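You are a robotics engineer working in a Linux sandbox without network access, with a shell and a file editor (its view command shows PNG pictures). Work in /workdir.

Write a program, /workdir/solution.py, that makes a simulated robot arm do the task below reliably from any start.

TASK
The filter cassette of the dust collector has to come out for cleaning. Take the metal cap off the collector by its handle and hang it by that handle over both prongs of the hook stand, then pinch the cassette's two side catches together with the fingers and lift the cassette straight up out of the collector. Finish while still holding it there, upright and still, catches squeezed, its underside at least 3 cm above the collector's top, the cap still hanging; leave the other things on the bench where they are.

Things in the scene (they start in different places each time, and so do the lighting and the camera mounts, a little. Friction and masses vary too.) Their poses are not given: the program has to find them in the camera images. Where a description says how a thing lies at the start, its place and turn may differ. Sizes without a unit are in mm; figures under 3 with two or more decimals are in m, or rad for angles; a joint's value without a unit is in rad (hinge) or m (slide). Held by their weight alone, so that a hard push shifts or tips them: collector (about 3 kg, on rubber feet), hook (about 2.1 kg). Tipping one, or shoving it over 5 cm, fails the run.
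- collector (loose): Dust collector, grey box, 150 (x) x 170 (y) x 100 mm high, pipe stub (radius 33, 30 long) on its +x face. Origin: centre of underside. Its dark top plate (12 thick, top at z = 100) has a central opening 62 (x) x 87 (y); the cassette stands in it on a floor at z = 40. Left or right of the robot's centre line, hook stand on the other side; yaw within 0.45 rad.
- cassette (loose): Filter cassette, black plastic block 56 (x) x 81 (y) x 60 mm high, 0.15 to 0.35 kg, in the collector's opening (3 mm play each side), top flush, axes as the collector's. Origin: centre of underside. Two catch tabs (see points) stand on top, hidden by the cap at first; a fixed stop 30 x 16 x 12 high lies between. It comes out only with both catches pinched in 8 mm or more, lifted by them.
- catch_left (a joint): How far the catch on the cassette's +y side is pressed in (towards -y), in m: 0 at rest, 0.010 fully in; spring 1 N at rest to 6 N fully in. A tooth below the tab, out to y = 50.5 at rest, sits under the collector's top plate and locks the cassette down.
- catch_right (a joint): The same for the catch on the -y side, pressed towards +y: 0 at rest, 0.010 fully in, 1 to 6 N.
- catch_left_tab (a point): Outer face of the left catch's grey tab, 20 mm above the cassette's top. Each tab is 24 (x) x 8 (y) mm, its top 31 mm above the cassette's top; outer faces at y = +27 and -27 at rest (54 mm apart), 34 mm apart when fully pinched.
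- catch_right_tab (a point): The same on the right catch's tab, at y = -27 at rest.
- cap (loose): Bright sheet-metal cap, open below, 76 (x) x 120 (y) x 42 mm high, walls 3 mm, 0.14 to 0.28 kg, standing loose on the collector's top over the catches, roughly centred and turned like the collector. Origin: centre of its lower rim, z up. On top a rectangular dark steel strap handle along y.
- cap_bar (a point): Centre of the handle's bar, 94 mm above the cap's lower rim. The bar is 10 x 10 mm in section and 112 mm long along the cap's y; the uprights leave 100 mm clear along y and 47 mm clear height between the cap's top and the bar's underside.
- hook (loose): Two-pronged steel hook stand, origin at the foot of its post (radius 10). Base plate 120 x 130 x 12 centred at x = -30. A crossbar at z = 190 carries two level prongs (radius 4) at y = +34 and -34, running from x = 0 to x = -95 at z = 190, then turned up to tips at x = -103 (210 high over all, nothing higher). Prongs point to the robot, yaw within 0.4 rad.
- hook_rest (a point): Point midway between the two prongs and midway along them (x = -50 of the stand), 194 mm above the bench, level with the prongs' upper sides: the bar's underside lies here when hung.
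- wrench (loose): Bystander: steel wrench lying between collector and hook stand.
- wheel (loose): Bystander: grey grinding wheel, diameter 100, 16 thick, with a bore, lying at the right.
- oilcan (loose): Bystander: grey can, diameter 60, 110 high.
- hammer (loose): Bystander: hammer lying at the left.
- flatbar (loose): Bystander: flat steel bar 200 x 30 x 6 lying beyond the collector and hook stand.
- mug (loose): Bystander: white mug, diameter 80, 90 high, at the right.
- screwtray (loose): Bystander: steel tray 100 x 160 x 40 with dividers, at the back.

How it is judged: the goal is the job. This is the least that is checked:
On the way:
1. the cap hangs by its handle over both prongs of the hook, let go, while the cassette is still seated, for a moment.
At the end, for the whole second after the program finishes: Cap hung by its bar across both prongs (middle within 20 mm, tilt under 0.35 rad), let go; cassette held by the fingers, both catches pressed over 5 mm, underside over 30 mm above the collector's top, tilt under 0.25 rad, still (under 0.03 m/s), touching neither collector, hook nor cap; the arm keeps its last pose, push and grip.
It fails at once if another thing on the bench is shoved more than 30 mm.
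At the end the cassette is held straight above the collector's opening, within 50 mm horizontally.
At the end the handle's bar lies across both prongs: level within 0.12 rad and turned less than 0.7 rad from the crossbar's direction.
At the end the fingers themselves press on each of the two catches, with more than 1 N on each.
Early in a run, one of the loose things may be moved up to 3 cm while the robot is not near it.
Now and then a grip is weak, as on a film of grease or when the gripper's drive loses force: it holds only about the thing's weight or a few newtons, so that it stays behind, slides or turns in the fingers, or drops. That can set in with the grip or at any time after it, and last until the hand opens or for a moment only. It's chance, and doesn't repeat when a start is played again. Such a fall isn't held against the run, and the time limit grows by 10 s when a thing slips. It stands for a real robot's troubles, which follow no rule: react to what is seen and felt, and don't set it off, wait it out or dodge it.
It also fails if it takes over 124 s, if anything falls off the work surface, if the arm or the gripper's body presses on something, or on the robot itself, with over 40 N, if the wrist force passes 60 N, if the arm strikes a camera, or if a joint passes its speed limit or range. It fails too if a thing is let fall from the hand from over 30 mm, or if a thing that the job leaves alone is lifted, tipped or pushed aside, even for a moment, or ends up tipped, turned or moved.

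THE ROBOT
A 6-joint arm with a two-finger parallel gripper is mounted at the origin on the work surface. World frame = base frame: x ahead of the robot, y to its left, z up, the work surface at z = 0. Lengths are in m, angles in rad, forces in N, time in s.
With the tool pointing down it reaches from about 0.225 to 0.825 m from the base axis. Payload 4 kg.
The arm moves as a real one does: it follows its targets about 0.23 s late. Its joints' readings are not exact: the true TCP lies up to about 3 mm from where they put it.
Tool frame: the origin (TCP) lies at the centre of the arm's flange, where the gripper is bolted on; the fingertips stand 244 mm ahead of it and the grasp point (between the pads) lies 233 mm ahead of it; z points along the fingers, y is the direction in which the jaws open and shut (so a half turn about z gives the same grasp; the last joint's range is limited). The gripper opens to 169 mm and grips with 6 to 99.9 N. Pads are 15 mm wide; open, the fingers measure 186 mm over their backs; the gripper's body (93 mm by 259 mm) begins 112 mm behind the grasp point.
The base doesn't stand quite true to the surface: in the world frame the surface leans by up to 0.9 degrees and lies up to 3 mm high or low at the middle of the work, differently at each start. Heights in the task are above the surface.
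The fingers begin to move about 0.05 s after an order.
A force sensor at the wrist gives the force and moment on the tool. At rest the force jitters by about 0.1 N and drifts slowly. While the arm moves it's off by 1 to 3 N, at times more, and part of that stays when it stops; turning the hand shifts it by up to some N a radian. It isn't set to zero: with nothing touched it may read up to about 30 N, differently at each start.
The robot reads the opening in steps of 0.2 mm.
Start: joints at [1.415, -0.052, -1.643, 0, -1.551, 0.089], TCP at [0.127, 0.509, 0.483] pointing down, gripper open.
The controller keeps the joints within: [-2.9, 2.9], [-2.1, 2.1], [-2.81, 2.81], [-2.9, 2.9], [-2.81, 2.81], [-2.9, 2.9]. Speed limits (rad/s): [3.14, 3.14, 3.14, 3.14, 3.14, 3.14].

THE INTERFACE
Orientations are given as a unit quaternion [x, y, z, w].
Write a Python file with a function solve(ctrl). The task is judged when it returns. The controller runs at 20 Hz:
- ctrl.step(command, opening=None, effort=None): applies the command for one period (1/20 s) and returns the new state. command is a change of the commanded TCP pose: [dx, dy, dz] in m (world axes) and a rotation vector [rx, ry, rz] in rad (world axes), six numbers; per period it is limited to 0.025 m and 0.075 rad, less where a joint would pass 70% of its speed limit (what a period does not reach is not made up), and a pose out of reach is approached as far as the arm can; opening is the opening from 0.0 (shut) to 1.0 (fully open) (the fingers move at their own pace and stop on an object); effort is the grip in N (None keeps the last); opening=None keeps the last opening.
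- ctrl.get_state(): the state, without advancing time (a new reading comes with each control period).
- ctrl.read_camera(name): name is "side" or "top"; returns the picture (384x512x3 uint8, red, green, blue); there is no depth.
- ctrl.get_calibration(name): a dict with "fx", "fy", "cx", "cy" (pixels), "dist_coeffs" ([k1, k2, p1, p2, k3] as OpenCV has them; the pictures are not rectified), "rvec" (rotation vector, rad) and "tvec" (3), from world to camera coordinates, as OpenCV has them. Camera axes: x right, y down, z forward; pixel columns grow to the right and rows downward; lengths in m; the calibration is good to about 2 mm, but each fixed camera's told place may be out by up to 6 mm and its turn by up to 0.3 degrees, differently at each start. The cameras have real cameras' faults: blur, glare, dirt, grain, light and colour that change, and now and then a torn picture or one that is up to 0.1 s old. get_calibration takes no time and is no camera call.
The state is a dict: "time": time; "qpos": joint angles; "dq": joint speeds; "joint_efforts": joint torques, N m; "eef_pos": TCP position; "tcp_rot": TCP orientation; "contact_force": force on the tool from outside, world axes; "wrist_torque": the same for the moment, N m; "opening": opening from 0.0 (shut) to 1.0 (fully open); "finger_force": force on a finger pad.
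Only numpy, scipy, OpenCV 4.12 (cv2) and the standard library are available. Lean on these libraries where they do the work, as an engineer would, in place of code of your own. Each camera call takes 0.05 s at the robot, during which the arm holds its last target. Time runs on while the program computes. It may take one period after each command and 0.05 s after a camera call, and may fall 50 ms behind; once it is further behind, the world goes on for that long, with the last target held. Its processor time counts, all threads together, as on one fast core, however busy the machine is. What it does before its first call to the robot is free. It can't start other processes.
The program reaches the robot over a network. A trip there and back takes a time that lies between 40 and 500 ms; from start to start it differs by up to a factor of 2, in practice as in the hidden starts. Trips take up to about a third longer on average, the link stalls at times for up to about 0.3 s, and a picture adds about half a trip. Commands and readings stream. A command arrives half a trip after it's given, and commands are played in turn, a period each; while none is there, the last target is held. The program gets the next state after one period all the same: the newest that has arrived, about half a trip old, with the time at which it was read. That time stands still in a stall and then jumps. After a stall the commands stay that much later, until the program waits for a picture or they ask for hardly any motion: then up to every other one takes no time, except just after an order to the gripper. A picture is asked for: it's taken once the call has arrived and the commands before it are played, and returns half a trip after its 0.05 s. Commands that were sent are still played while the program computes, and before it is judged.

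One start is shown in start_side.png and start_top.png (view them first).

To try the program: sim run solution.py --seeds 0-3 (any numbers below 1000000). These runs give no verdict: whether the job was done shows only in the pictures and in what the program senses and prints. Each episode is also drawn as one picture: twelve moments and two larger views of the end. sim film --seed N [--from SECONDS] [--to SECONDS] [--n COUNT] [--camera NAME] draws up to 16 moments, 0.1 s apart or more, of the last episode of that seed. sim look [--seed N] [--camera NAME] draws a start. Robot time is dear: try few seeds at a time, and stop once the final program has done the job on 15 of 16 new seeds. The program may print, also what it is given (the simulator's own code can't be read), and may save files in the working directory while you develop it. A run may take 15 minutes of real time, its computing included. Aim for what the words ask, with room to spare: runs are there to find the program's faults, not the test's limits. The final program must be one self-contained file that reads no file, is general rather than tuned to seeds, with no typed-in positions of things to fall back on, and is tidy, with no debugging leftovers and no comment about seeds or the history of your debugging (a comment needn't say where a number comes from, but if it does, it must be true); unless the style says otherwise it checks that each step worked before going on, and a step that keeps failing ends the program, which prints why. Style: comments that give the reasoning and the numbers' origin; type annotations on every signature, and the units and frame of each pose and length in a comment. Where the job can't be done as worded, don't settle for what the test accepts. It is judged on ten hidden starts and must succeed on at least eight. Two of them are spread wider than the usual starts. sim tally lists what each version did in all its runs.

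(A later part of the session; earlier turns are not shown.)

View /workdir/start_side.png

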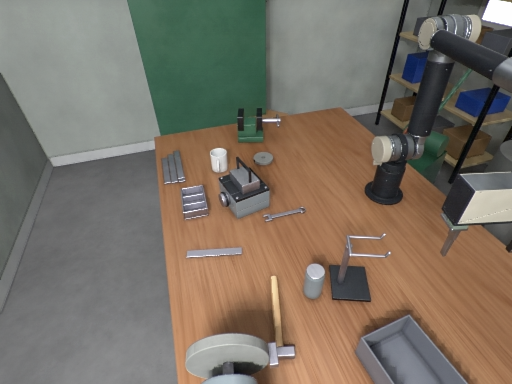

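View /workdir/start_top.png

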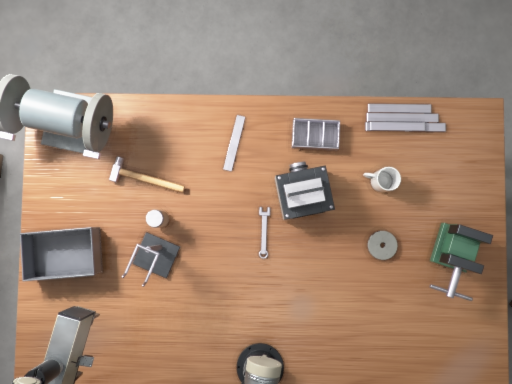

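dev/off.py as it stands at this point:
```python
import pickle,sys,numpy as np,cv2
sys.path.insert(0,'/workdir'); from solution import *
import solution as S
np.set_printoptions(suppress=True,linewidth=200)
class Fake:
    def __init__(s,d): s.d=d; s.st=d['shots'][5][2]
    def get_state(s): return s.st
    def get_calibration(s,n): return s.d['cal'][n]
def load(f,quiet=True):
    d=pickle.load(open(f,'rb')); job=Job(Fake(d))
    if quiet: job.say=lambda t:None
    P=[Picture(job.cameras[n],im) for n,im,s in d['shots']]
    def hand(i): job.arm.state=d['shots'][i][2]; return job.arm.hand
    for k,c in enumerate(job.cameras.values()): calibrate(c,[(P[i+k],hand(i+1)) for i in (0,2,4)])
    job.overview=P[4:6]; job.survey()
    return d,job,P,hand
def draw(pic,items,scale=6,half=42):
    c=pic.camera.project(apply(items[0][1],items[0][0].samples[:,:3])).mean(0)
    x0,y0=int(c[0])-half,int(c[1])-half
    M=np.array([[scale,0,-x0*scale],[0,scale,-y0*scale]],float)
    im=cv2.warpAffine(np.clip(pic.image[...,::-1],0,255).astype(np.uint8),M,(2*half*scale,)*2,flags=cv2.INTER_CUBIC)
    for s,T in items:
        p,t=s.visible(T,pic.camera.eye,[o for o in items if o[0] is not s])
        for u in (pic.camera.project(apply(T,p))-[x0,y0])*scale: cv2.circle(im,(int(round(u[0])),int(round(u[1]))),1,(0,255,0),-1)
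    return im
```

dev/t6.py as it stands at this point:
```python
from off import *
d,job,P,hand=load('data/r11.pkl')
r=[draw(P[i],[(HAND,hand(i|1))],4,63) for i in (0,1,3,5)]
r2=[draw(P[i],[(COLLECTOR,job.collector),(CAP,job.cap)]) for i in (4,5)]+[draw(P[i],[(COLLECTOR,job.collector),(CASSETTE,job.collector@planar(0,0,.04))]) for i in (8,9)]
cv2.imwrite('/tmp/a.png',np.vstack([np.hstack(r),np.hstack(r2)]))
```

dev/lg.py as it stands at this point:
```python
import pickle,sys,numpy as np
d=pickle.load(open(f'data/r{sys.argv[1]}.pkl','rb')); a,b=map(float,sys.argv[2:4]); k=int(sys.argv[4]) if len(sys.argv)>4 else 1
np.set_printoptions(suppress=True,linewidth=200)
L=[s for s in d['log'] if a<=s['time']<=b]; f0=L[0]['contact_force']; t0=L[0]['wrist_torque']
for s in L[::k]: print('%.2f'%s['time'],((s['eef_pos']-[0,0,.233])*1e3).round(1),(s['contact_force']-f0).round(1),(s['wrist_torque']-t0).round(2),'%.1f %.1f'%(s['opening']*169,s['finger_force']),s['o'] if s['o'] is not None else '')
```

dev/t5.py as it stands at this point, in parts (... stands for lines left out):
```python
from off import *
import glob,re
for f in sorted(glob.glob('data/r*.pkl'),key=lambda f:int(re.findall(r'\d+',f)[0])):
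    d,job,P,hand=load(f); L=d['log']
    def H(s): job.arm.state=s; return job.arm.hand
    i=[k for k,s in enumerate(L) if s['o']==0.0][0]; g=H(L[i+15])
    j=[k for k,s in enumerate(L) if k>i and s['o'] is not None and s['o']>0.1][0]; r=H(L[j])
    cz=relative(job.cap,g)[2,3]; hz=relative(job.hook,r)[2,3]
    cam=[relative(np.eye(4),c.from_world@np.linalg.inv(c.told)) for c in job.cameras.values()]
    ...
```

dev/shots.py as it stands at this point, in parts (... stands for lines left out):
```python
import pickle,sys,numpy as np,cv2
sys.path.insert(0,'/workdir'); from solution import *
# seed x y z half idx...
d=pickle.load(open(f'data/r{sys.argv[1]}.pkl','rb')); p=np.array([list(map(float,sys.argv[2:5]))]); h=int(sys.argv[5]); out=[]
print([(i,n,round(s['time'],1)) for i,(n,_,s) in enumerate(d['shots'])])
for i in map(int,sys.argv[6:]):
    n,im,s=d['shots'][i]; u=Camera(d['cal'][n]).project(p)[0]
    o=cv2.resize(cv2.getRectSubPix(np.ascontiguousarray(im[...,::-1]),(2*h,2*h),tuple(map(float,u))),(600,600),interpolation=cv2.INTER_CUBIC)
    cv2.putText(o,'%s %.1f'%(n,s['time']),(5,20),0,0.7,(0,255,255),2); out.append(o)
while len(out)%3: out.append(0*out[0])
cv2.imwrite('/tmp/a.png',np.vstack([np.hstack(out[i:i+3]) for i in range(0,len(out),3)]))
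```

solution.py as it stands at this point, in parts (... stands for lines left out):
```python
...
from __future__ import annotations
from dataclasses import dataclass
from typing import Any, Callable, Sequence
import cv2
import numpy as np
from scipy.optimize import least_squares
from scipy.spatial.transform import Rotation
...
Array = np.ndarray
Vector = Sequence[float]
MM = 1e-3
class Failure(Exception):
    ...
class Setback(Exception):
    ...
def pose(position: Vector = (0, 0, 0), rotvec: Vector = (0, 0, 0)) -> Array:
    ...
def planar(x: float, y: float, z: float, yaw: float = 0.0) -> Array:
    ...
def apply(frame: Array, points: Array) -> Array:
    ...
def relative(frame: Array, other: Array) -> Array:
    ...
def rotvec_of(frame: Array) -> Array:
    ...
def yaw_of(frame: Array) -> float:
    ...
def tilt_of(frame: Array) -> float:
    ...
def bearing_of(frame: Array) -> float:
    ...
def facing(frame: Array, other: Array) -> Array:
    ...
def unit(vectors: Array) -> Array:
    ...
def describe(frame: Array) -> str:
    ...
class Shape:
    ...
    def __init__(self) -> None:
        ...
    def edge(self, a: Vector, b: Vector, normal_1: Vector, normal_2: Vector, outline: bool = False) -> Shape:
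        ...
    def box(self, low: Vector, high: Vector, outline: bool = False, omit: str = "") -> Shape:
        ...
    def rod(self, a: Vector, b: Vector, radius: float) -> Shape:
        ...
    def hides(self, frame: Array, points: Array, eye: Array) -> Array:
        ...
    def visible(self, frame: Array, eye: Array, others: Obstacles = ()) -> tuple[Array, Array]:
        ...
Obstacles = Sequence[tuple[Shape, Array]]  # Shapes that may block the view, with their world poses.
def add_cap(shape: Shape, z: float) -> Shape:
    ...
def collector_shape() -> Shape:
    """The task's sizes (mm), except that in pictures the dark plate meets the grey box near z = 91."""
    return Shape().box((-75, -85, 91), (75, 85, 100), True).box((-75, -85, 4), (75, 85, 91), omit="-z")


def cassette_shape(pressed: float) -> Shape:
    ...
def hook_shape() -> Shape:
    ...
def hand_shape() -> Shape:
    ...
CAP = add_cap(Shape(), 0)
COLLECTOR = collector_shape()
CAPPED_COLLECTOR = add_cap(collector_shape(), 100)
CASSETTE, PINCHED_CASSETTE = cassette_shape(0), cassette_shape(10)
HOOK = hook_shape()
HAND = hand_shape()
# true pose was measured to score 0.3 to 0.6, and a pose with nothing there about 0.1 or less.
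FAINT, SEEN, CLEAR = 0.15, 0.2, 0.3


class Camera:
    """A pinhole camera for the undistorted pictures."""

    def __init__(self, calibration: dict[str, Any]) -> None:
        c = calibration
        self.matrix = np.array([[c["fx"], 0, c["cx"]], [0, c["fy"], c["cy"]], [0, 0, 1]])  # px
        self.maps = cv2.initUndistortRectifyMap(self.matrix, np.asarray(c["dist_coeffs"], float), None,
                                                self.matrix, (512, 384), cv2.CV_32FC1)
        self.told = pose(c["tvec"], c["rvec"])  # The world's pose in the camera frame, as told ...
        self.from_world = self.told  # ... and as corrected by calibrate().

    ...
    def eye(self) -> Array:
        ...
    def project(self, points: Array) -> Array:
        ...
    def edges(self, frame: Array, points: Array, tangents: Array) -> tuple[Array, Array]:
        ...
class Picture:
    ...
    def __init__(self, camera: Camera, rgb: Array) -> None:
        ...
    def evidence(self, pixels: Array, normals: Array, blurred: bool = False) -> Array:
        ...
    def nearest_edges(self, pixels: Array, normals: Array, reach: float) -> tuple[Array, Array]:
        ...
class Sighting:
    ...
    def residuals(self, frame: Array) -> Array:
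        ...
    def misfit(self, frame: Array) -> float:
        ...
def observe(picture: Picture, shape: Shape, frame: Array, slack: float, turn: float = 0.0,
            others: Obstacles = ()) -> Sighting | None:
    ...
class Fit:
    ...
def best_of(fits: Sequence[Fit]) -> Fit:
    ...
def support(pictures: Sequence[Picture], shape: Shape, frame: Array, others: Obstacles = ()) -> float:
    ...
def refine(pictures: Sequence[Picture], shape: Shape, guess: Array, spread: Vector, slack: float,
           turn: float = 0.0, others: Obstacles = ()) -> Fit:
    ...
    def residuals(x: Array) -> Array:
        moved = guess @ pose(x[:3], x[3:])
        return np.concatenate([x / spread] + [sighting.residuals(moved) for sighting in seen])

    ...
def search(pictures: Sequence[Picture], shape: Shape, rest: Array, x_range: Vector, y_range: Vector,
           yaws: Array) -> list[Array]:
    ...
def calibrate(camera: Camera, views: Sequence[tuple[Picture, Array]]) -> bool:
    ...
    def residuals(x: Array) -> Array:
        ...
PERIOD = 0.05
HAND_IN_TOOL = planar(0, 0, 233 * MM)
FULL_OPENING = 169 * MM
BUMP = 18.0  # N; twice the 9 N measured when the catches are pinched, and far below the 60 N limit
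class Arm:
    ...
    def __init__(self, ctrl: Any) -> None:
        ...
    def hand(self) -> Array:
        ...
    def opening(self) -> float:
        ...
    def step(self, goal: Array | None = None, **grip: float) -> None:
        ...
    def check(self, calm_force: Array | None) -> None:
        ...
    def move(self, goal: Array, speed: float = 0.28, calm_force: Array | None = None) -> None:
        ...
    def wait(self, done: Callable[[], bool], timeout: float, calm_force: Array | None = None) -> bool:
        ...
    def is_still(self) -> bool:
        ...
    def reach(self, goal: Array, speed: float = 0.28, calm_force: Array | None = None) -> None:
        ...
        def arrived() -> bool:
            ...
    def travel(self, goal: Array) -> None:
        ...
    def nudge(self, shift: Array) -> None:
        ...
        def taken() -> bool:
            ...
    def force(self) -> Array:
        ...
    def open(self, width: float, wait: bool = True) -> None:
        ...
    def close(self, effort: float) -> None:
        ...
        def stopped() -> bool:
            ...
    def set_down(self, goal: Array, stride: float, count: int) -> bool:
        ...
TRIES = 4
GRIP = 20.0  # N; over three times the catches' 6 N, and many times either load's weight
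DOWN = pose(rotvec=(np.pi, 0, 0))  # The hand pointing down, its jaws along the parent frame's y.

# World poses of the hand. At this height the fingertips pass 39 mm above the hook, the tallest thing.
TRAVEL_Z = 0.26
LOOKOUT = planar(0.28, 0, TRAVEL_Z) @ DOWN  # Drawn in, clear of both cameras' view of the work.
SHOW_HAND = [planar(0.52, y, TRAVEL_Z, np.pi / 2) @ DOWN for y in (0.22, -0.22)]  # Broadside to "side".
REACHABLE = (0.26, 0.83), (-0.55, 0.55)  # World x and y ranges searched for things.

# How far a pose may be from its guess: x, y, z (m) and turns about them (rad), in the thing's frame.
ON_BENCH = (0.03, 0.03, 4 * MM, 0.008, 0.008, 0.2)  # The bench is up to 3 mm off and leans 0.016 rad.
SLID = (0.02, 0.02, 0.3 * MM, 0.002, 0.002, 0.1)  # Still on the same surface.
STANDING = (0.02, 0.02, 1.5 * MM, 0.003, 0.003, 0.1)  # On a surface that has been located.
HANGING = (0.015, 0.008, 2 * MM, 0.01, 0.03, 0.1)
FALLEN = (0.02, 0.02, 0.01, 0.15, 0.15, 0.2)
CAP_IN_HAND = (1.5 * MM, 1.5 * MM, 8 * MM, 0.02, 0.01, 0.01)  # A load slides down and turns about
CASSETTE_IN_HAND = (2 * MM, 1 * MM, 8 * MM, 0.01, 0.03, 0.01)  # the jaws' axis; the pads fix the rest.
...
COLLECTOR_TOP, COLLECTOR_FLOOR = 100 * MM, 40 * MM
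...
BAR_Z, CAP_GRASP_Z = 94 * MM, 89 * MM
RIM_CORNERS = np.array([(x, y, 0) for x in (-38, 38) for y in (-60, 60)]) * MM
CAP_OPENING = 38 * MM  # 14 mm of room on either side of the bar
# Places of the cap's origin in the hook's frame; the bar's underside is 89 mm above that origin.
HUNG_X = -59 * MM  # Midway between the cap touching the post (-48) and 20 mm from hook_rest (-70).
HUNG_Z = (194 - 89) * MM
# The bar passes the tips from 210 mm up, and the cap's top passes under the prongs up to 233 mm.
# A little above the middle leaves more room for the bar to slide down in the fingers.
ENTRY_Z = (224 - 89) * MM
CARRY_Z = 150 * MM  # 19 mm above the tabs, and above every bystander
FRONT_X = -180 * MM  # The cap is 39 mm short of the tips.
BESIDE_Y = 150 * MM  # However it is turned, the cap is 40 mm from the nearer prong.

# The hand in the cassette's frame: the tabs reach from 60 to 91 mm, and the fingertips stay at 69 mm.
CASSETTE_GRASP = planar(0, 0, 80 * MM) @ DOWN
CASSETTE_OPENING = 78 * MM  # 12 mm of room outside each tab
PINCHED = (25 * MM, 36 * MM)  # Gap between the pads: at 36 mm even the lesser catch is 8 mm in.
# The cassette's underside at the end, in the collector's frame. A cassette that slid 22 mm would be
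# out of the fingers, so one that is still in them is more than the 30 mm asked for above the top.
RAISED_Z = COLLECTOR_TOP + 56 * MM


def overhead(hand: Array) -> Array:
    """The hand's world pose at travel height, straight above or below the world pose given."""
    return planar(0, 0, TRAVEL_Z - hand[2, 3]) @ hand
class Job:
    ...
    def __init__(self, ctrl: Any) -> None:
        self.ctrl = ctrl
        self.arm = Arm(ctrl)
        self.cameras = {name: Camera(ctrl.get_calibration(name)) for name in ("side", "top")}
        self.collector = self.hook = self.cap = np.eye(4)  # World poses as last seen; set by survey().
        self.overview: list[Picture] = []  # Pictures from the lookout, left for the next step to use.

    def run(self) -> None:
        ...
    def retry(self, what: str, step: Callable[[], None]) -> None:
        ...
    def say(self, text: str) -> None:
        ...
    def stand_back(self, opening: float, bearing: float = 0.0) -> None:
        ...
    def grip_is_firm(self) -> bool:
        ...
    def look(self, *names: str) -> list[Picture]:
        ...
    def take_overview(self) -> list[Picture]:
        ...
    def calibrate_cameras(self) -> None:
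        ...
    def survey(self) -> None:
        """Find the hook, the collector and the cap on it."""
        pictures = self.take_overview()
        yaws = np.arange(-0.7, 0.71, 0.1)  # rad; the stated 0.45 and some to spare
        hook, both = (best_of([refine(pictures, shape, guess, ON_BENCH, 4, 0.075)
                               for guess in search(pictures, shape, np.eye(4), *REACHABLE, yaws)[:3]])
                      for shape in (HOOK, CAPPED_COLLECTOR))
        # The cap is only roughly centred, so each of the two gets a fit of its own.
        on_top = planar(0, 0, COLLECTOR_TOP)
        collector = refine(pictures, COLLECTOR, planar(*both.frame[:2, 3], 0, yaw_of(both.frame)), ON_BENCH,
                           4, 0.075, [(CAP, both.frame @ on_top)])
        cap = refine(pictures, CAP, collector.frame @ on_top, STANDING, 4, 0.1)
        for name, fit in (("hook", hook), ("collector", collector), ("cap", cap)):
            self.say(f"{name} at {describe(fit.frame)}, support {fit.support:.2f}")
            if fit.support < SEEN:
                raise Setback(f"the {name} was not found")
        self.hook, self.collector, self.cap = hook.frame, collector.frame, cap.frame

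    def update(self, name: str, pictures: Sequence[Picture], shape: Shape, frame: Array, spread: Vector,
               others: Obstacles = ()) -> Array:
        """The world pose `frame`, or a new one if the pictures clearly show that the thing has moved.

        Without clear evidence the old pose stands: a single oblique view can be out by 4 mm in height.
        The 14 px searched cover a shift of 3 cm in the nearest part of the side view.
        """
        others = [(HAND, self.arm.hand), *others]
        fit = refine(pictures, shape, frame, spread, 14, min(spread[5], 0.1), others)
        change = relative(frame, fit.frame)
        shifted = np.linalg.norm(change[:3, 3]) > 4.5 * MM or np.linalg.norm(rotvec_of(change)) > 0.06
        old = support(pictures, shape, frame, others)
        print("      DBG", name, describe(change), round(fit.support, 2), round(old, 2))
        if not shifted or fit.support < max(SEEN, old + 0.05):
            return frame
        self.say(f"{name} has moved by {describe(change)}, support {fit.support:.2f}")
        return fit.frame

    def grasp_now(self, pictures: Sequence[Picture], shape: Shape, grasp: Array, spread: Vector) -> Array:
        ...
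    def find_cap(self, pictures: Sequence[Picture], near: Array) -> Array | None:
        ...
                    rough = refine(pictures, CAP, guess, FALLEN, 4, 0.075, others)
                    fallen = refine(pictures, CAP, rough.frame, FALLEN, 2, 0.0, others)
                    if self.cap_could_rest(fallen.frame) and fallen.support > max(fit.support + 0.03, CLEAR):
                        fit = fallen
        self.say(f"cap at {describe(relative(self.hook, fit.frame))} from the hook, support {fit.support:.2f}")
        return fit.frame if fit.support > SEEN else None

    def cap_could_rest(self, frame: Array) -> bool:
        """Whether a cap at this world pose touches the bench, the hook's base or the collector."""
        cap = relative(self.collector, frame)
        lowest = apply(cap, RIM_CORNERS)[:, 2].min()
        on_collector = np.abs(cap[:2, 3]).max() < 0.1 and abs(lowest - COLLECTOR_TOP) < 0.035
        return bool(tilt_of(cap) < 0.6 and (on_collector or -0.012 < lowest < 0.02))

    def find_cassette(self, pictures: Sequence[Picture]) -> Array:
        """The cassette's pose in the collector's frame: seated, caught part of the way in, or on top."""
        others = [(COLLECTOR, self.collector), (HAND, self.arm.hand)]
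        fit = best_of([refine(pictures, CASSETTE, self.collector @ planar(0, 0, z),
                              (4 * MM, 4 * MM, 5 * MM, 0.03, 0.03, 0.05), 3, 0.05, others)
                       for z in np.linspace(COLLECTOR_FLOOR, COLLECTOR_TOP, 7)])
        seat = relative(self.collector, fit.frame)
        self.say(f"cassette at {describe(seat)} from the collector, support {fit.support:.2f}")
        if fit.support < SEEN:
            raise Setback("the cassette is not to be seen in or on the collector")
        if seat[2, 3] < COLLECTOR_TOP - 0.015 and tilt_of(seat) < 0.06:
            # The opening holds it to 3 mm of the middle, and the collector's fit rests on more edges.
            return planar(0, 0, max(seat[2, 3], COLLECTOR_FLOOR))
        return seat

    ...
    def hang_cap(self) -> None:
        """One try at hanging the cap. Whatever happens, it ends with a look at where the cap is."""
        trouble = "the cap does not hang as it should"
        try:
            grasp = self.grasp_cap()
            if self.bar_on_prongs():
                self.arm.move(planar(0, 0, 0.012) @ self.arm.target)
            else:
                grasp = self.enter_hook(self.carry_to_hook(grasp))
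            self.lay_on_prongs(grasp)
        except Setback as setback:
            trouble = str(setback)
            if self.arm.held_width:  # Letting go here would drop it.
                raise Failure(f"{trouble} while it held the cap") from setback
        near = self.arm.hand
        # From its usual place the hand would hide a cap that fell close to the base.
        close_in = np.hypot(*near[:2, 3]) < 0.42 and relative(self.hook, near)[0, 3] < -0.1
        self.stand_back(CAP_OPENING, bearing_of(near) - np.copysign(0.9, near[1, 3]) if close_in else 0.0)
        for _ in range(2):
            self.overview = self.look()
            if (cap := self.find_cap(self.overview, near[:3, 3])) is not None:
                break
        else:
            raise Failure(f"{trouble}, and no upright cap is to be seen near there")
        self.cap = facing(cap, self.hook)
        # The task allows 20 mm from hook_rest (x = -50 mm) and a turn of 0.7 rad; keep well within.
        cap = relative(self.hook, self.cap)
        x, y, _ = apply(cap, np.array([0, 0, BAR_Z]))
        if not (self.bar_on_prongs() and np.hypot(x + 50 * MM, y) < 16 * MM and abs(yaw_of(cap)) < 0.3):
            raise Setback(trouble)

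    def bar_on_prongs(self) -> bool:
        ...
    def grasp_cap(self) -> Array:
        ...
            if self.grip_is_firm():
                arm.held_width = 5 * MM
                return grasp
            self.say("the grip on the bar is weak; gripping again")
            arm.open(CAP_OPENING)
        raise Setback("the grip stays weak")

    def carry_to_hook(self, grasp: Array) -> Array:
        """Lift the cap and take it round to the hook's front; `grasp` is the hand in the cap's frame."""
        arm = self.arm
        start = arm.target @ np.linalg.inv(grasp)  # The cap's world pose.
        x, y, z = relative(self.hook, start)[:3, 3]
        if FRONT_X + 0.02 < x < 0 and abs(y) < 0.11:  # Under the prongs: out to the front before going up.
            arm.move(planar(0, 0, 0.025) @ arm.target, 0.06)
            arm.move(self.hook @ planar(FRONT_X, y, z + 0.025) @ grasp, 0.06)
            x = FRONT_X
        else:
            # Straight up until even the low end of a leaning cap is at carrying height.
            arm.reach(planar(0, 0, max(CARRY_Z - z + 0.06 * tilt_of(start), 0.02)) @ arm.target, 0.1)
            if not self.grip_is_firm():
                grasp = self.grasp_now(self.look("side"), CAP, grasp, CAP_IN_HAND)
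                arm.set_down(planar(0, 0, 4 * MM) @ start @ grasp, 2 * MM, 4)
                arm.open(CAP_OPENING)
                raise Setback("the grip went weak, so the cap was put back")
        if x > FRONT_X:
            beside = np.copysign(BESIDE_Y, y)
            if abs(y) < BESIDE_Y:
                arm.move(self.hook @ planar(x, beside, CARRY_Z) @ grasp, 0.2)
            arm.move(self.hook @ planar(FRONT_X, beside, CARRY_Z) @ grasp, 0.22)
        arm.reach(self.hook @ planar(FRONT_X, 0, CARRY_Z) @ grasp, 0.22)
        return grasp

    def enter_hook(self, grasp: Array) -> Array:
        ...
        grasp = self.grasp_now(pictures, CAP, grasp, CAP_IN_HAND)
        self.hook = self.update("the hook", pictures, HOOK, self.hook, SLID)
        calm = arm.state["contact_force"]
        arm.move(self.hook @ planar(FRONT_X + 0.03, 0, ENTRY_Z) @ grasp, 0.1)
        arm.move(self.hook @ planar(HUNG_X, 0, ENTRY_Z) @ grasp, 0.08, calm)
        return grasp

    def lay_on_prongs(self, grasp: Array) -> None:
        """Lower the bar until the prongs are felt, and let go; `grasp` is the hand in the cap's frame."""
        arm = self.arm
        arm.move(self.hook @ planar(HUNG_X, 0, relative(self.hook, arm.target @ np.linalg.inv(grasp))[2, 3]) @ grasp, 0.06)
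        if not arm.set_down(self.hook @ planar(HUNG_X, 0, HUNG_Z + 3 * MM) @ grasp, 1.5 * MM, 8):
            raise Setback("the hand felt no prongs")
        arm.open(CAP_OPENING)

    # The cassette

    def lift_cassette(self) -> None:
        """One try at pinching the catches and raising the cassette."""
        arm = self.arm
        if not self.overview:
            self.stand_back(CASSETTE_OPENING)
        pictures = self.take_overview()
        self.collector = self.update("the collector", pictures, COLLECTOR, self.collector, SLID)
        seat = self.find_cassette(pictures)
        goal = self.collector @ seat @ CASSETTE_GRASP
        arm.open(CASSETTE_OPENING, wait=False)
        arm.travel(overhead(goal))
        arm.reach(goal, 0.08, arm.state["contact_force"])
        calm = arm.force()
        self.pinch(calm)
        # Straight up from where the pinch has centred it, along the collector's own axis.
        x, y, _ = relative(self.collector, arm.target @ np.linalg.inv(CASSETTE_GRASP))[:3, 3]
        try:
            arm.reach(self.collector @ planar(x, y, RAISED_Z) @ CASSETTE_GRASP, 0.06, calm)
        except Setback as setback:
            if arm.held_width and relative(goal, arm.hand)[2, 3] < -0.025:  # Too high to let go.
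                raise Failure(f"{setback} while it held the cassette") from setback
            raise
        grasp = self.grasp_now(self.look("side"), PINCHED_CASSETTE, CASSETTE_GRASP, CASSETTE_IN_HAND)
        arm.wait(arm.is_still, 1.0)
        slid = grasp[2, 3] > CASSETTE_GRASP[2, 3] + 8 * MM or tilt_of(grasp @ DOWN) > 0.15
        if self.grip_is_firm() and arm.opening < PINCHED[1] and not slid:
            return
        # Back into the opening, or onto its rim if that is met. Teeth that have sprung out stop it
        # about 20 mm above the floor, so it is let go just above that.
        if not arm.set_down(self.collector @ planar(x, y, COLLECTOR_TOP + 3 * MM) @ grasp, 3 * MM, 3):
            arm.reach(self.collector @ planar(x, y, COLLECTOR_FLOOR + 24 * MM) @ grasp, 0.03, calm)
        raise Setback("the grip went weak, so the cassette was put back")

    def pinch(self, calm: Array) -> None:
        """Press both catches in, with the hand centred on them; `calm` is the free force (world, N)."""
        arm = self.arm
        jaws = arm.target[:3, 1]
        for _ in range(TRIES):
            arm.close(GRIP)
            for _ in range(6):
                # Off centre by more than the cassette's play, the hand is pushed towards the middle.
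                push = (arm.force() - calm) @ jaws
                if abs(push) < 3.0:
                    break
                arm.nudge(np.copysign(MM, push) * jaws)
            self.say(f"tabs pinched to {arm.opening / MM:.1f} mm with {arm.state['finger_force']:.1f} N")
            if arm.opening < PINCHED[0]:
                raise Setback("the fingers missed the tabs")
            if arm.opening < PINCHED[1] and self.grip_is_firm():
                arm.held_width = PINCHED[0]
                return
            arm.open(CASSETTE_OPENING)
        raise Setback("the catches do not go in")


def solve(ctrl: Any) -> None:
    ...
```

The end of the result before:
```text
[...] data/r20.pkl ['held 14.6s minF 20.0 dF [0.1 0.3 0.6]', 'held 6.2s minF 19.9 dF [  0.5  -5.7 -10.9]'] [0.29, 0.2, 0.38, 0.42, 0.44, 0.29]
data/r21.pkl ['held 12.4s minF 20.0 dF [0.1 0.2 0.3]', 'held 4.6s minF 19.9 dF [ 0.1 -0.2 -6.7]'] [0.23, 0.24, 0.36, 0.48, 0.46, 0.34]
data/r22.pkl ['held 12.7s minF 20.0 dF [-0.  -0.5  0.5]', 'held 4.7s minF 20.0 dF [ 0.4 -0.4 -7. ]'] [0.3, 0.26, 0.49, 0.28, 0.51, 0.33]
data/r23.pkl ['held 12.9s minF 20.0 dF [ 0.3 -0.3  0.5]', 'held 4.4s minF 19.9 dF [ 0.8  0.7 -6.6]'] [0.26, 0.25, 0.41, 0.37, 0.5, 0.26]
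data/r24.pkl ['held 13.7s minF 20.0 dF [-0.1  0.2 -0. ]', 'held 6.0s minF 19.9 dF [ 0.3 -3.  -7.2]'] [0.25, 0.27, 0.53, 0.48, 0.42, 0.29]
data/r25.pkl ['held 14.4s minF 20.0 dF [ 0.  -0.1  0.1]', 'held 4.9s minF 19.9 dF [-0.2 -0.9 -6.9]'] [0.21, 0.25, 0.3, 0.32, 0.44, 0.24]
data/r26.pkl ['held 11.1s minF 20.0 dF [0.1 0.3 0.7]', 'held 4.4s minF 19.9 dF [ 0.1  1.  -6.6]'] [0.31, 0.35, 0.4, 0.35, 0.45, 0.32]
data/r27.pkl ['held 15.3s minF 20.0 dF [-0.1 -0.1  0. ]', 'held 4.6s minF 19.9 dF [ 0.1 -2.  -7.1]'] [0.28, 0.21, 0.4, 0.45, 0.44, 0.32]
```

```bash
cd /workdir/dev; cat > t8.py <<'E'
from off import *
import solution as S
mode=sys.argv[1]
_obs=S.observe
def obs(picture,shape,frame,slack,turn=0.0,others=()):
    o=_obs(picture,shape,frame,slack,turn,others)
    if o is None: return o
    cols=[]
    if 'p' in mode:
        line=o.pixels[:,None]+np.array([-1.,1.])[:,None]*o.normals[:,None]
        g=cv2.remap(picture.image,line.astype(np.float32),None,cv2.INTER_LINEAR); st=g[:,1]-g[:,0]
        cols.append(st.sum(1)/np.sqrt(3)/np.maximum(np.linalg.norm(st,axis=1),1e-6)*o.weights*0.3)
    if 's' in mode:
        cols.append(((o.pixels-o.pixels.mean(0))*o.normals).sum(1)*o.weights*0.03)
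    if cols:
        A=np.array(cols).T; U,s,_=np.linalg.svd(A,full_matrices=False); k=1-1/np.sqrt(1+s**2); r0=o.residuals
        def res(f): r=r0(f); return r-U@(k*(U.T@r))
        o.residuals=res
    return o
S.observe=obs
R=[]
for k in (3,4,8,9,11,20,21,22,23,24,25,26,27):
    d,job,P,hand=load(f'data/r{k}.pkl'); L=d['log']
    def H(s): job.arm.state=s; return job.arm.hand
    i=[k for k,s in enumerate(L) if s['o']==0.0]; g=H(L[i[0]+15])
    j=[k for k,s in enumerate(L) if k>i[0] and s['o'] is not None and s['o']>0.1][0]; r=H(L[j])
    cap=refine(P[4:6],CAP,job.cap,ON_BENCH,2).frame
    zerr=HUNG_Z+relative(job.cap,g)[2,3]-relative(job.hook,r)[2,3]
    cs=relative(job.collector,refine(P[8:10],CASSETTE,job.collector@planar(0,0,.04),(.01,.01,.01,.01,.01,.02),3,0.05,[(COLLECTOR,job.collector)]).frame)[:3,3]-[0,0,.04]
    hung=relative(job.hook,refine(P[8:10],CAP,job.hook@planar(HUNG_X,0,HUNG_Z),(.01,.01,.01,.01,.01,.05),3,0.05).frame)[:3,3]
    exp=relative(job.hook,r)[:3,3]+[0,0,0]; gy=relative(job.cap,g)[1,3]
    pin=relative(job.collector,H(L[i[1]]))[1,3]
    R.append(np.r_[cap[2,3]-job.collector[2,3]-.1,zerr,cs,hung[0]-exp[0],hung[1]-(exp[1]-gy),hung[2]-HUNG_Z,pin,job.collector[2,3],job.hook[2,3]]*1e3)
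R=np.array(R)
print(mode,'capz-colz, touch, cassette xyz, hung xyz, pinch y, colz, hookz')
if len(sys.argv)>2: print(R.round(1))
print(' mean',R.mean(0).round(1)); print(' std ',R.std(0).round(1)); print(' pinch y of 20,24,27',R[[5,9,12],8].round(1))
E
for m in n p s ps; do python3 t8.py $m > /tmp/o_$m.txt & done; wait; cat /tmp/o_{n,p,s,ps}.txt
```

```text
n capz-colz, touch, cassette xyz, hung xyz, pinch y, colz, hookz
 mean [ 1.4  1.6  1.4  2.2  3.   0.  -0.  -1.2  0.4 -1.3  2. ]
 std  [2.9 2.1 1.7 2.5 2.5 0.6 1.6 2.5 1.8 3.4 2.8]
 pinch y of 20,24,27 [-0.4 -1.4 -1.2]
p capz-colz, touch, cassette xyz, hung xyz, pinch y, colz, hookz
 mean [ 1.6  1.7  1.4  1.9  3.1  0.1  0.  -1.1  0.3 -1.8  1.6]
 std  [3.  2.  1.8 2.4 2.1 0.6 1.5 2.6 1.8 3.4 2.8]
 pinch y of 20,24,27 [-0.5 -1.3 -1. ]
s capz-colz, touch, cassette xyz, hung xyz, pinch y, colz, hookz
 mean [ 1.4  1.9  1.3  1.9  2.9  0.   0.  -1.6  0.2 -1.2  2.3]
 std  [2.9 2.1 1.7 2.5 2.4 0.6 1.4 2.8 1.8 3.6 3. ]
 pinch y of 20,24,27 [-1.  -1.7 -0.9]
ps capz-colz, touch, cassette xyz, hung xyz, pinch y, colz, hookz
 mean [ 1.4  1.9  1.4  1.8  2.9  0.   0.1 -1.5  0.2 -1.3  2.2]
 std  [2.9 2.  1.7 2.3 2.  0.6 1.4 2.7 1.7 3.4 3. ]
 pinch y of 20,24,27 [-0.8 -1.5 -1. ]
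```

```bash
cd /workdir/dev; python3 t8.py n v; cat > t6.py <<'E'
from off import *
rows=[]
for k in (20,24,26):
    d,job,P,hand=load(f'data/r{k}.pkl')
    r2=[draw(P[i],[(COLLECTOR,job.collector),(CAP,job.cap)],7,36) for i in (4,5)]+[draw(P[i],[(COLLECTOR,job.collector),(CASSETTE,job.collector@planar(0,0,.04))],7,36) for i in (8,9)]
    rows.append(np.hstack(r2))
cv2.imwrite('/tmp/a.png',np.vstack(rows))
E
python3 t6.py
```

View /tmp/a.png

```text
n capz-colz, touch, cassette xyz, hung xyz, pinch y, colz, hookz
[[ -1.6  -2.8  -2.5  -3.9  -2.6   0.4   1.4  -1.5  -0.4  -1.8  -0.6]
 [ -1.    1.3   0.4   4.6   5.5   1.3  -2.1   0.1   0.8   1.9   3.9]
 [  0.5   0.1   2.9   0.4   2.6  -0.4  -2.   -6.6   0.    0.6   1.1]
 [  1.4   3.5   0.4   1.1   1.8  -0.2   0.6  -0.8  -0.1  -2.6   0.4]
 [  3.4   4.3   0.8   7.2   9.5   1.1  -2.4   0.9   6.2 -10.2  -2.3]
 [  5.3   4.7   0.1   3.8   3.1  -0.8   3.2  -2.6  -0.4  -2.7   1.3]
 [ -1.2   0.6   2.5   0.4   1.8   0.2   0.1   3.    0.4   2.3   4.1]
 [  6.8   0.7   2.9   1.8   3.5   0.3   1.3   0.4  -0.1  -4.3  -1.5]
 [ -2.    2.4   2.4   1.9   2.5   0.2  -1.2  -0.5   0.    3.8   5.9]
 [  4.2   2.5   3.    3.4   2.7  -0.7   0.6  -4.1  -1.4  -2.5   4.3]
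 [ -1.5   1.4   0.9   2.9   2.6  -0.2  -0.9  -1.6   0.3  -0.7   2.6]
 [ -0.4  -1.5   0.5   2.9   3.7   0.1   0.7   1.3   0.9   0.1   0. ]
 [  4.6   3.4   4.3   1.5   2.9  -0.8   0.   -4.2  -1.2  -0.6   6.8]]
 mean [ 1.4  1.6  1.4  2.2  3.   0.  -0.  -1.2  0.4 -1.3  2. ]
 std  [2.9 2.1 1.7 2.5 2.5 0.6 1.6 2.5 1.8 3.4 2.8]
 pinch y of 20,24,27 [-0.4 -1.4 -1.2]
```

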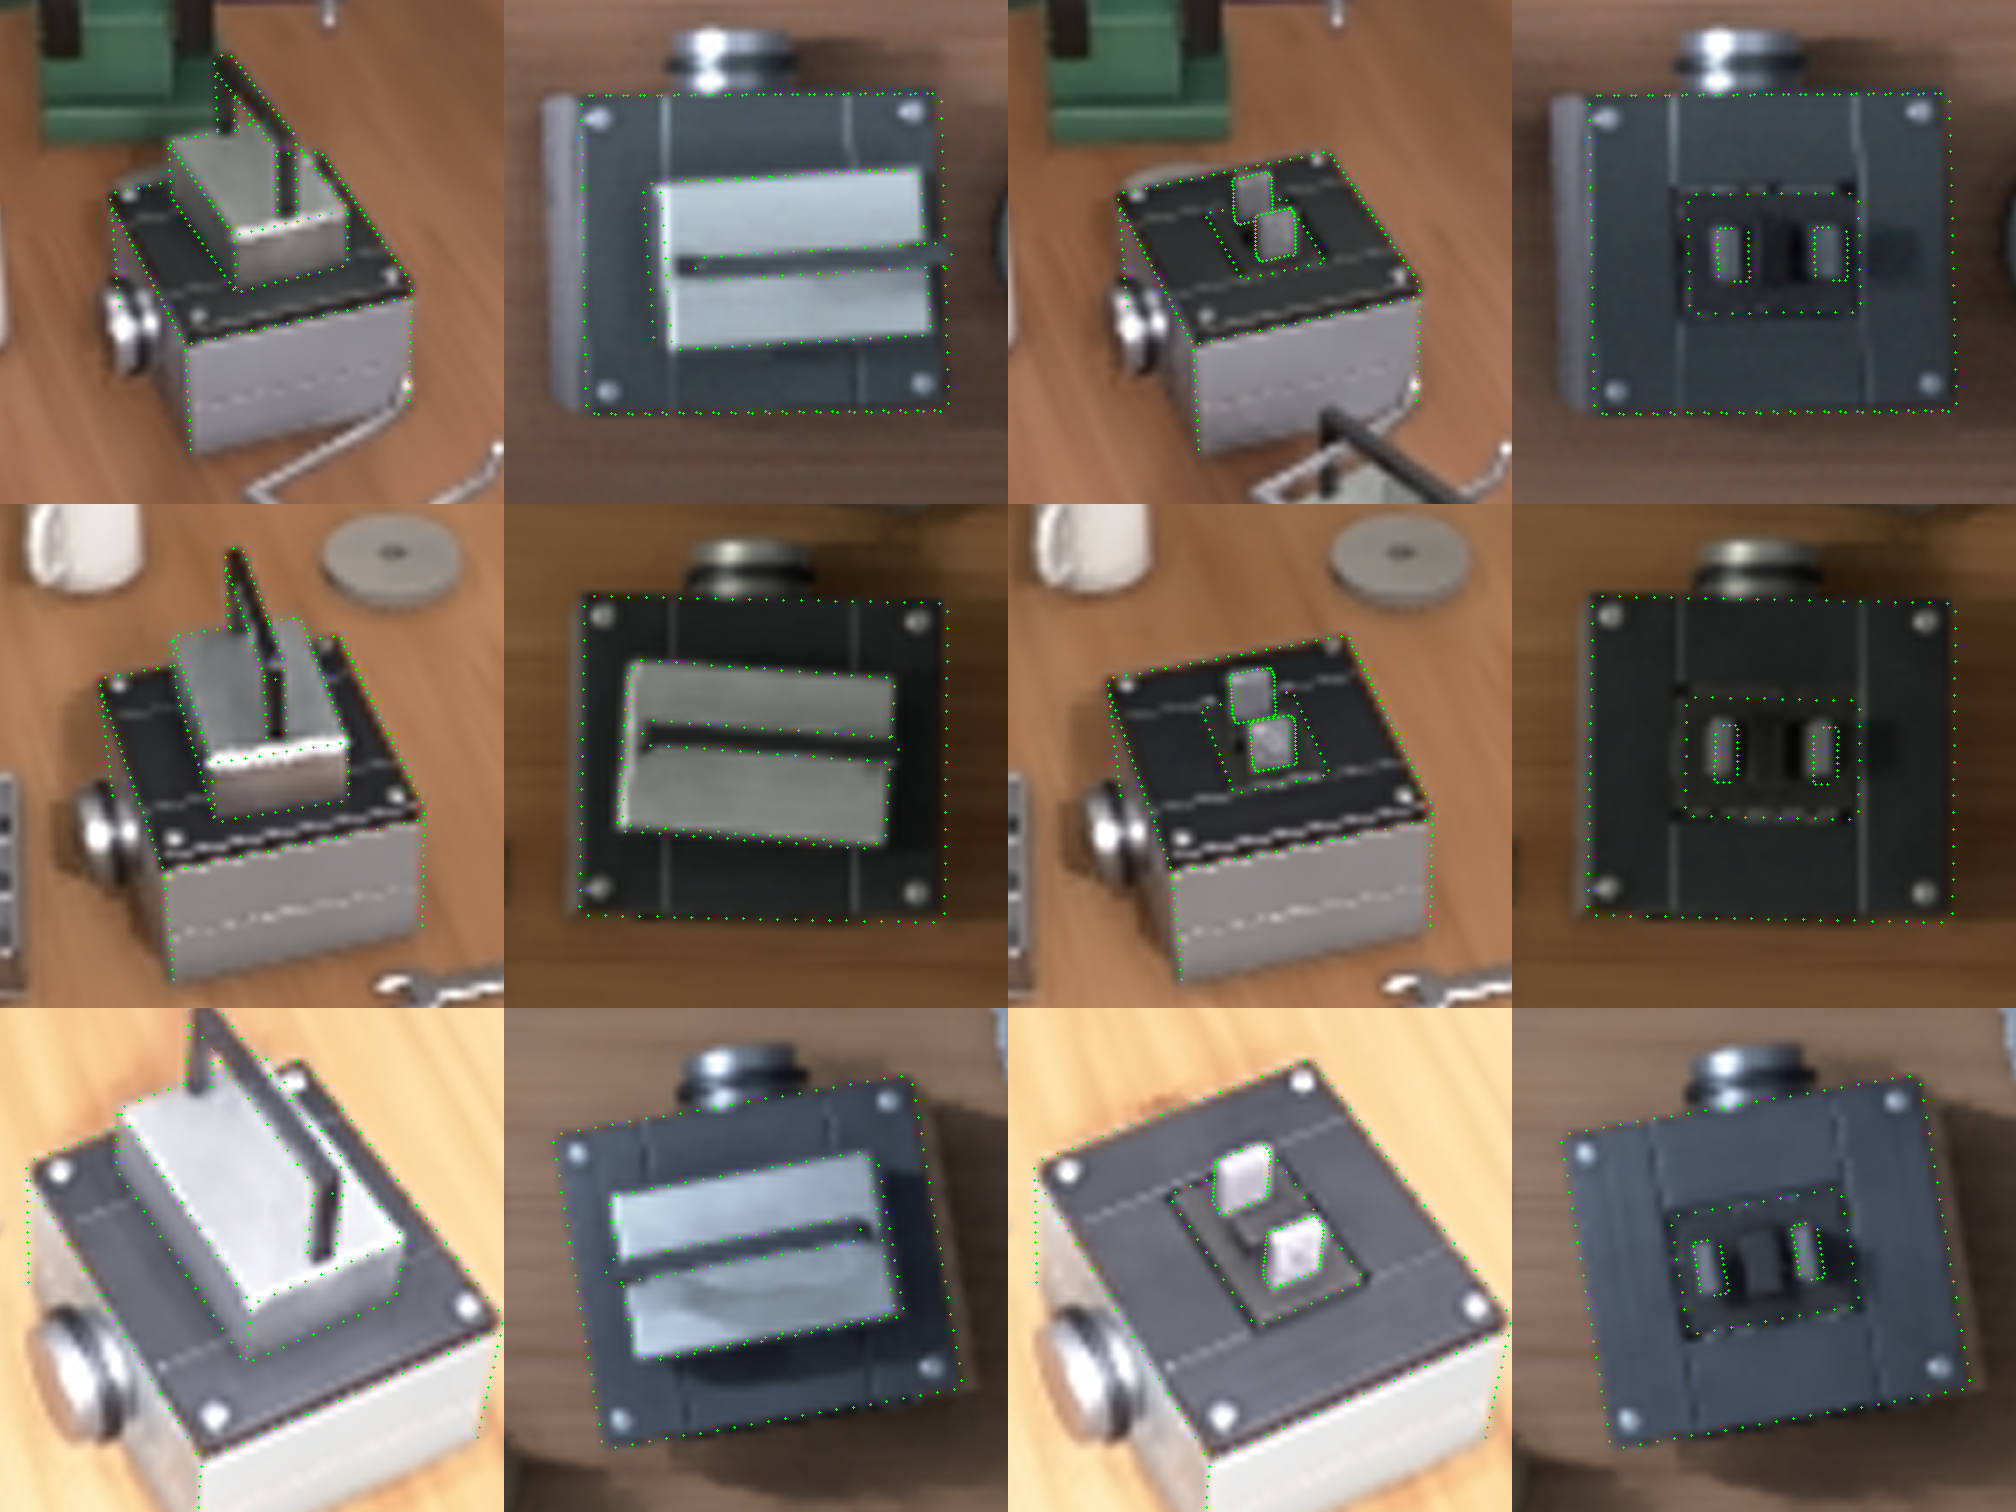

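```bash
cd /workdir/dev; python3 - <<'E'
s=open('t8.py').read()
s=s.replace("    cols=[]\n","    cols=[]\n    if picture.camera.matrix[0,0]<400 and shape is not S.HAND: o.weights=o.weights*W\n")
s=s.replace("mode=sys.argv[1]","""mode=sys.argv[1]; W=float(sys.argv[2]); Z=float(sys.argv[3])
cs=lambda:Shape().box((-75, -85, Z), (75, 85, 100), True).box((-75, -85, 4), (75, 85, Z), omit='-z+z' if 'o' in mode else '-z')
if 'o' in mode:
    def cs():
        sh=Shape().box((-75, -85, Z), (75, 85, 100), True).box((-75, -85, 4), (75, 85, Z), omit='-z+z'); return sh
S.COLLECTOR=COLLECTOR=cs(); S.CAPPED_COLLECTOR=add_cap(cs(),100)""").replace("len(sys.argv)>2","len(sys.argv)>4").replace("print(mode,","print(mode,W,Z,")
open('t9.py','w').write(s)
E
i=0; for a in "n 0.4 91" "n 0.4 88" "o 1 91" "o 0.4 91" "o 0.4 88" "os 0.5 91" "op 0.5 91" "o 0.5 93"; do i=$((i+1)); python3 t9.py $a > /tmp/o_$i.txt & [ $((i%4)) = 0 ] && wait; done; cat /tmp/o_[1-8].txt
```

```text
n 0.4 91.0 capz-colz, touch, cassette xyz, hung xyz, pinch y, colz, hookz
 mean [ 0.7  1.6  2.1  2.   3.   0.2  0.  -1.1  0.3 -1.1  1.6]
 std  [1.9 2.7 2.7 2.7 2.3 0.9 1.7 2.3 2.  2.7 2.3]
 pinch y of 20,24,27 [-0.3 -1.8 -1.6]
n 0.4 88.0 capz-colz, touch, cassette xyz, hung xyz, pinch y, colz, hookz
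 mean [-0.3  0.2  2.   2.1  1.5  0.2  0.  -1.1  0.4  0.6  1.6]
 std  [1.9 2.6 2.7 2.6 2.2 0.9 1.5 2.3 2.  2.7 2.3]
 pinch y of 20,24,27 [-0.1 -1.7 -1.5]
o 1.0 91.0 capz-colz, touch, cassette xyz, hung xyz, pinch y, colz, hookz
 mean [ 1.3  1.5  0.6  2.   2.8  0.  -0.1 -1.2  0.3 -1.1  2. ]
 std  [2.3 2.  1.2 2.3 2.3 0.6 1.5 2.5 1.8 2.9 2.8]
 pinch y of 20,24,27 [-1.1 -1.8 -1.9]
o 0.4 91.0 capz-colz, touch, cassette xyz, hung xyz, pinch y, colz, hookz
 mean [ 0.6  1.3  1.1  1.9  2.7  0.2 -0.  -1.1  0.2 -0.8  1.6]
 std  [1.5 2.3 1.7 2.5 2.1 0.9 1.6 2.3 2.  2.  2.3]
 pinch y of 20,24,27 [-1.1 -2.2 -1.9]
o 0.4 88.0 capz-colz, touch, cassette xyz, hung xyz, pinch y, colz, hookz
 mean [-0.3  0.3  1.   2.1  1.6  0.2 -0.  -1.1  0.3  0.4  1.6]
 std  [1.5 2.3 1.7 2.5 2.  0.9 1.5 2.3 2.  2.1 2.3]
 pinch y of 20,24,27 [-0.6 -2.2 -1.9]
os 0.5 91.0 capz-colz, touch, cassette xyz, hung xyz, pinch y, colz, hookz
 mean [ 0.7  1.6  0.9  1.8  2.6  0.1  0.  -1.1  0.1 -0.8  1.9]
 std  [1.6 2.3 1.6 2.4 2.  0.9 1.5 2.7 2.  2.5 2.7]
 pinch y of 20,24,27 [-1.  -2.5 -2.3]
op 0.5 91.0 capz-colz, touch, cassette xyz, hung xyz, pinch y, colz, hookz
 mean [ 0.7  1.5  0.9  1.6  2.6  0.2  0.1 -0.9  0.  -1.2  1.4]
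 std  [1.6 2.2 1.5 2.3 1.8 0.8 1.5 2.4 1.9 2.3 2.5]
 pinch y of 20,24,27 [-1.1 -2.2 -2.1]
o 0.5 93.0 capz-colz, touch, cassette xyz, hung xyz, pinch y, colz, hookz
 mean [ 1.5  2.2  1.   1.9  3.8  0.2 -0.  -1.1  0.1 -1.9  1.7]
 std  [1.7 2.3 1.5 2.4 2.1 0.8 1.7 2.4 1.9 2.3 2.5]
 pinch y of 20,24,27 [-1.  -2.2 -1.9]
```

```bash
cd /workdir; python3 - <<'E'
s=open('solution.py').read()
def rep(a,b):
    global s
    assert s.count(a)==1,(s.count(a),a); s=s.replace(a,b)
rep('''    """The task's sizes (mm), except that in pictures the dark plate meets the grey box near z = 91."""
    return Shape().box((-75, -85, 91), (75, 85, 100), True).box((-75, -85, 4), (75, 85, 91), omit="-z")''',
'''    """The task's sizes (mm). The edges at the bench are left out, as shadows blur them."""
    return Shape().box((-75, -85, 88), (75, 85, 100), True).box((-75, -85, 0), (75, 85, 88), omit="-z+z")''')
rep('''    def __init__(self, calibration: dict[str, Any]) -> None:
        c = calibration
''','''    def __init__(self, calibration: dict[str, Any], trust: float) -> None:
        c = calibration
        self.trust = trust  # The weight of its sightings when a thing is located.
''')
rep("[sighting.residuals(moved) for sighting in seen])","[s.camera.trust * s.residuals(moved) for s in seen])")
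rep('''        self.cameras = {name: Camera(ctrl.get_calibration(name)) for name in ("side", "top")}
''','''        # Seen from the side, glints and mirrored wood displace the metal's edges, so it counts half.
        self.cameras = {name: Camera(ctrl.get_calibration(name), trust)
                        for name, trust in (("side", 0.5), ("top", 1.0))}
''')
rep('''        # The cap is only roughly centred, so each of the two gets a fit of its own.
        on_top = planar(0, 0, COLLECTOR_TOP)
        collector = refine(pictures, COLLECTOR, planar(*both.frame[:2, 3], 0, yaw_of(both.frame)), ON_BENCH,
                           4, 0.075, [(CAP, both.frame @ on_top)])
        cap = refine(pictures, CAP, collector.frame @ on_top, STANDING, 4, 0.1)
''','''        # The cap need not be centred, so each of the two gets a fit of its own.
        on_top = planar(0, 0, COLLECTOR_TOP)
        collector = refine(pictures, COLLECTOR, planar(*both.frame[:2, 3], 0, yaw_of(both.frame)), ON_BENCH,
                           MOVED_PX, 0.1, [(CAP, both.frame @ on_top)])
        cap = refine(pictures, CAP, collector.frame @ on_top, STANDING, MOVED_PX, 0.15)
''')
rep('''        Without clear evidence the old pose stands: a single oblique view can be out by 4 mm in height.
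        The 14 px searched cover a shift of 3 cm in the nearest part of the side view.
''','''        Without clear evidence the old pose stands: a single oblique view can be 4 mm out in height.
''')
rep("spread, 14, min(spread[5], 0.1), others)","spread, MOVED_PX, min(spread[5], 0.1), others)")
rep('''        old = support(pictures, shape, frame, others)
        print("      DBG", name, describe(change), round(fit.support, 2), round(old, 2))
        if not shifted or fit.support < max(SEEN, old + 0.05):''','''        if not shifted or fit.support < max(SEEN, support(pictures, shape, frame, others) + 0.05):''')
rep('''# How far a pose may be from its guess''','''MOVED_PX = 14.0  # A thing may be moved by 3 cm, which is up to 12 px in the near part of the side view.

# How far a pose may be from its guess''')
rep('''searched for things.

MOVED_PX''','''searched for things.
MOVED_PX''')
a=s.index("    def cap_could_rest("); b=s.index("    def find_cassette(")
s=s[:a]+'''    def cap_could_rest(self, frame: Array) -> bool:
        """Whether a cap at this world pose has its rim on the bench, the hook's base or the collector."""
        bench = (self.hook[2, 3] + self.collector[2, 3]) / 2  # World height, good to about 8 mm.
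        lowest = apply(frame, RIM_CORNERS)[:, 2].min() - bench
        over_base = np.abs(relative(self.hook, frame)[:2, 3] - (-0.03, 0)).max() < 0.065
        over_collector = np.abs(relative(self.collector, frame)[:2, 3]).max() < 0.1
        return bool(tilt_of(frame) < 0.6 and (abs(lowest) < 0.009 or over_base and abs(lowest - 0.012) < 0.009
                                              or over_collector and abs(lowest - COLLECTOR_TOP) < 0.035))

'''+s[b:]
rep('''        if seat[2, 3] < COLLECTOR_TOP - 0.015 and tilt_of(seat) < 0.06:
            # The opening holds it to 3 mm of the middle, and the collector's fit rests on more edges.
            return planar(0, 0, max(seat[2, 3], COLLECTOR_FLOOR))
        return seat''','''        z = seat[2, 3]
        if z > COLLECTOR_TOP - 0.015 or tilt_of(seat) > 0.06:
            return seat
        # The opening holds it to 3 mm of the middle. If it is seated, the floor's height is a second
        # measurement of its own, and the two are averaged.
        return planar(0, 0, (z + COLLECTOR_FLOOR) / 2 if z < COLLECTOR_FLOOR + 0.01 else z)''')
rep('''FRONT_X = -180 * MM  # The cap is 39 mm short of the tips.
BESIDE_Y = 150 * MM  # However it is turned, the cap is 40 mm from the nearer prong.''','''FRONT_X = -175 * MM  # The cap is 30 mm short of the tips.
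BESIDE_Y = 140 * MM  # However it is turned, the cap is 30 mm from the nearer prong.''')
rep('''            if self.bar_on_prongs():
                self.arm.move(planar(0, 0, 0.012) @ self.arm.target)
            else:
                grasp = self.enter_hook(self.carry_to_hook(grasp))
            self.lay_on_prongs(grasp)
''','''            if self.bar_on_prongs():  # It only has to be shifted along them.
                self.arm.move(planar(0, 0, 0.012) @ self.arm.target, 0.06)
                self.arm.move(self.hook @ planar(HUNG_X, 0, HUNG_Z + 0.012) @ grasp, 0.06)
            else:
                self.carry_to_hook(grasp)
                grasp = self.enter_hook(grasp)
            if not self.arm.set_down(self.hook @ planar(HUNG_X, 0, HUNG_Z + 3 * MM) @ grasp, 1.5 * MM, 10):
                raise Setback("the hand felt no prongs")
''')
a=s.index("    def lay_on_prongs("); b=s.index("    # The cassette\n")
s=s[:a]+s[b:]
rep('''    def carry_to_hook(self, grasp: Array) -> Array:''','''    def carry_to_hook(self, grasp: Array) -> None:''')
rep('''CARRY_Z) @ grasp, 0.22)
        return grasp
''','''CARRY_Z) @ grasp, 0.22)
''')
a=s.index("    def lift_cassette("); b=s.index("    def pinch(")
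s=s[:a]+'''    def lift_cassette(self) -> None:
        """One try at pinching the catches and raising the cassette."""
        arm = self.arm
        if not self.overview:
            self.stand_back(CASSETTE_OPENING)
        pictures = self.take_overview()
        self.collector = self.update("the collector", pictures, COLLECTOR, self.collector, SLID)
        goal = self.collector @ self.find_cassette(pictures) @ CASSETTE_GRASP
        arm.open(CASSETTE_OPENING, wait=False)
        arm.travel(overhead(goal))
        arm.reach(goal, 0.08, arm.state["contact_force"])
        calm = arm.force()
        self.pinch(calm)
        # Straight up from where the pinch has centred it, along the collector's own axis.
        x, y, _ = relative(self.collector, arm.target @ np.linalg.inv(CASSETTE_GRASP))[:3, 3]
        shaft = self.collector @ planar(x, y, 0)
        try:
            arm.reach(shaft @ planar(0, 0, RAISED_Z) @ CASSETTE_GRASP, 0.06, calm)
            grasp = self.grasp_now(self.look("side"), PINCHED_CASSETTE, CASSETTE_GRASP, CASSETTE_IN_HAND)
            still = arm.wait(arm.is_still, 1.5)
            slid = grasp[2, 3] > CASSETTE_GRASP[2, 3] + 0.01 or tilt_of(grasp @ DOWN) > 0.15
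            if still and not slid and self.grip_is_firm() and arm.opening < PINCHED[1]:
                return
            # Back into the opening, or onto its rim if that is met. Teeth that have sprung out were
            # seen to stop it about 20 mm above the floor, so it is let go just above that.
            if not arm.set_down(shaft @ planar(0, 0, COLLECTOR_TOP + 3 * MM) @ grasp, 3 * MM, 3):
                arm.reach(shaft @ planar(0, 0, COLLECTOR_FLOOR + 24 * MM) @ grasp, 0.03, calm)
            arm.open(CASSETTE_OPENING)
            raise Setback("the grip went weak, so the cassette was put back")
        except Setback as setback:
            if arm.held_width and arm.hand[2, 3] > goal[2, 3] + 0.025:  # Letting go here would drop it.
                raise Failure(f"{setback} while it held the cassette") from setback
            raise

'''+s[b:]
open('solution.py','w').write(s)
E
cd dev; sed -i "s/Camera(d\['cal'\]\[n\])/Camera(d['cal'][n],1)/" shots.py
cat > t10.py <<'E'
from off import *
import glob
# torn pictures: compare each shot with the run's median picture, row by row
tot=0;out=[]
for f in glob.glob('data/r*.pkl'):
    d=pickle.load(open(f,'rb'))
    for n in ('side','top'):
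        I=[(i,cv2.GaussianBlur(cv2.cvtColor(im,cv2.COLOR_RGB2GRAY).astype(np.float32),(0,0),1)) for i,(m,im,s) in enumerate(d['shots']) if m==n]
        ref=np.median([x for _,x in I],0).astype(np.float32)
        for i,x in I:
            tot+=1; sh=[]
            for r in range(96,384,32):
                g=lambda a:np.diff(a[r:r+32,:200 if n=='side' else 512],axis=1)
                a,b=g(ref),g(x); k=np.argmax([(a[:,20:-20]*np.roll(b,s,1)[:,20:-20]).sum() for s in range(-19,20)])-19; sh.append(int(k))
            if sum(abs(s)>0 for s in sh)>=2: out.append((f,i,n,sh))
print(tot,*out,sep='\n')
E
python3 t10.py; python3 t8.py n
```

```text
190
('data/r2.pkl', 1, 'top', [0, 0, 0, 0, 0, 0, 0, -6, 6])
('data/r22.pkl', 1, 'top', [0, 0, 0, 0, 0, 0, 0, 1, -1])
('data/r25.pkl', 3, 'top', [0, 0, 0, 0, 0, 0, 1, 1, 13])
('data/r26.pkl', 1, 'top', [0, 0, 0, 0, 0, 0, 0, -1, 1])
('data/r1.pkl', 3, 'top', [0, 0, 0, 0, 0, 0, 2, -8, -1])
('data/r24.pkl', 1, 'top', [0, 0, 0, 0, 0, 0, 0, -3, 1])
('data/r4.pkl', 1, 'top', [0, 0, 0, 0, 0, 0, 0, -2, 1])
('data/r0.pkl', 3, 'top', [0, 0, 0, 0, 0, 0, 0, 1, -2])
('data/r0.pkl', 5, 'top', [0, 0, 0, 0, 0, 0, 0, 1, -5])
('data/r3.pkl', 1, 'top', [0, 0, 0, 0, 0, 0, 0, -7, 4])
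('data/r3.pkl', 3, 'top', [0, 0, 0, 0, 0, 0, 0, 5, -1])
Traceback (most recent call last):
  File "/workdir/dev/t8.py", line 23, in <module>
    d,job,P,hand=load(f'data/r{k}.pkl'); L=d['log']
                 ~~~~^^^^^^^^^^^^^^^^^^
  File "/workdir/dev/off.py", line 15, in load
    job.overview=P[4:6]; job.survey()
                         ~~~~~~~~~~^^
  File "/workdir/solution.py", line 719, in survey
    raise Setback(f"the {name} was not found")
solution.Setback: the collector was not found
```

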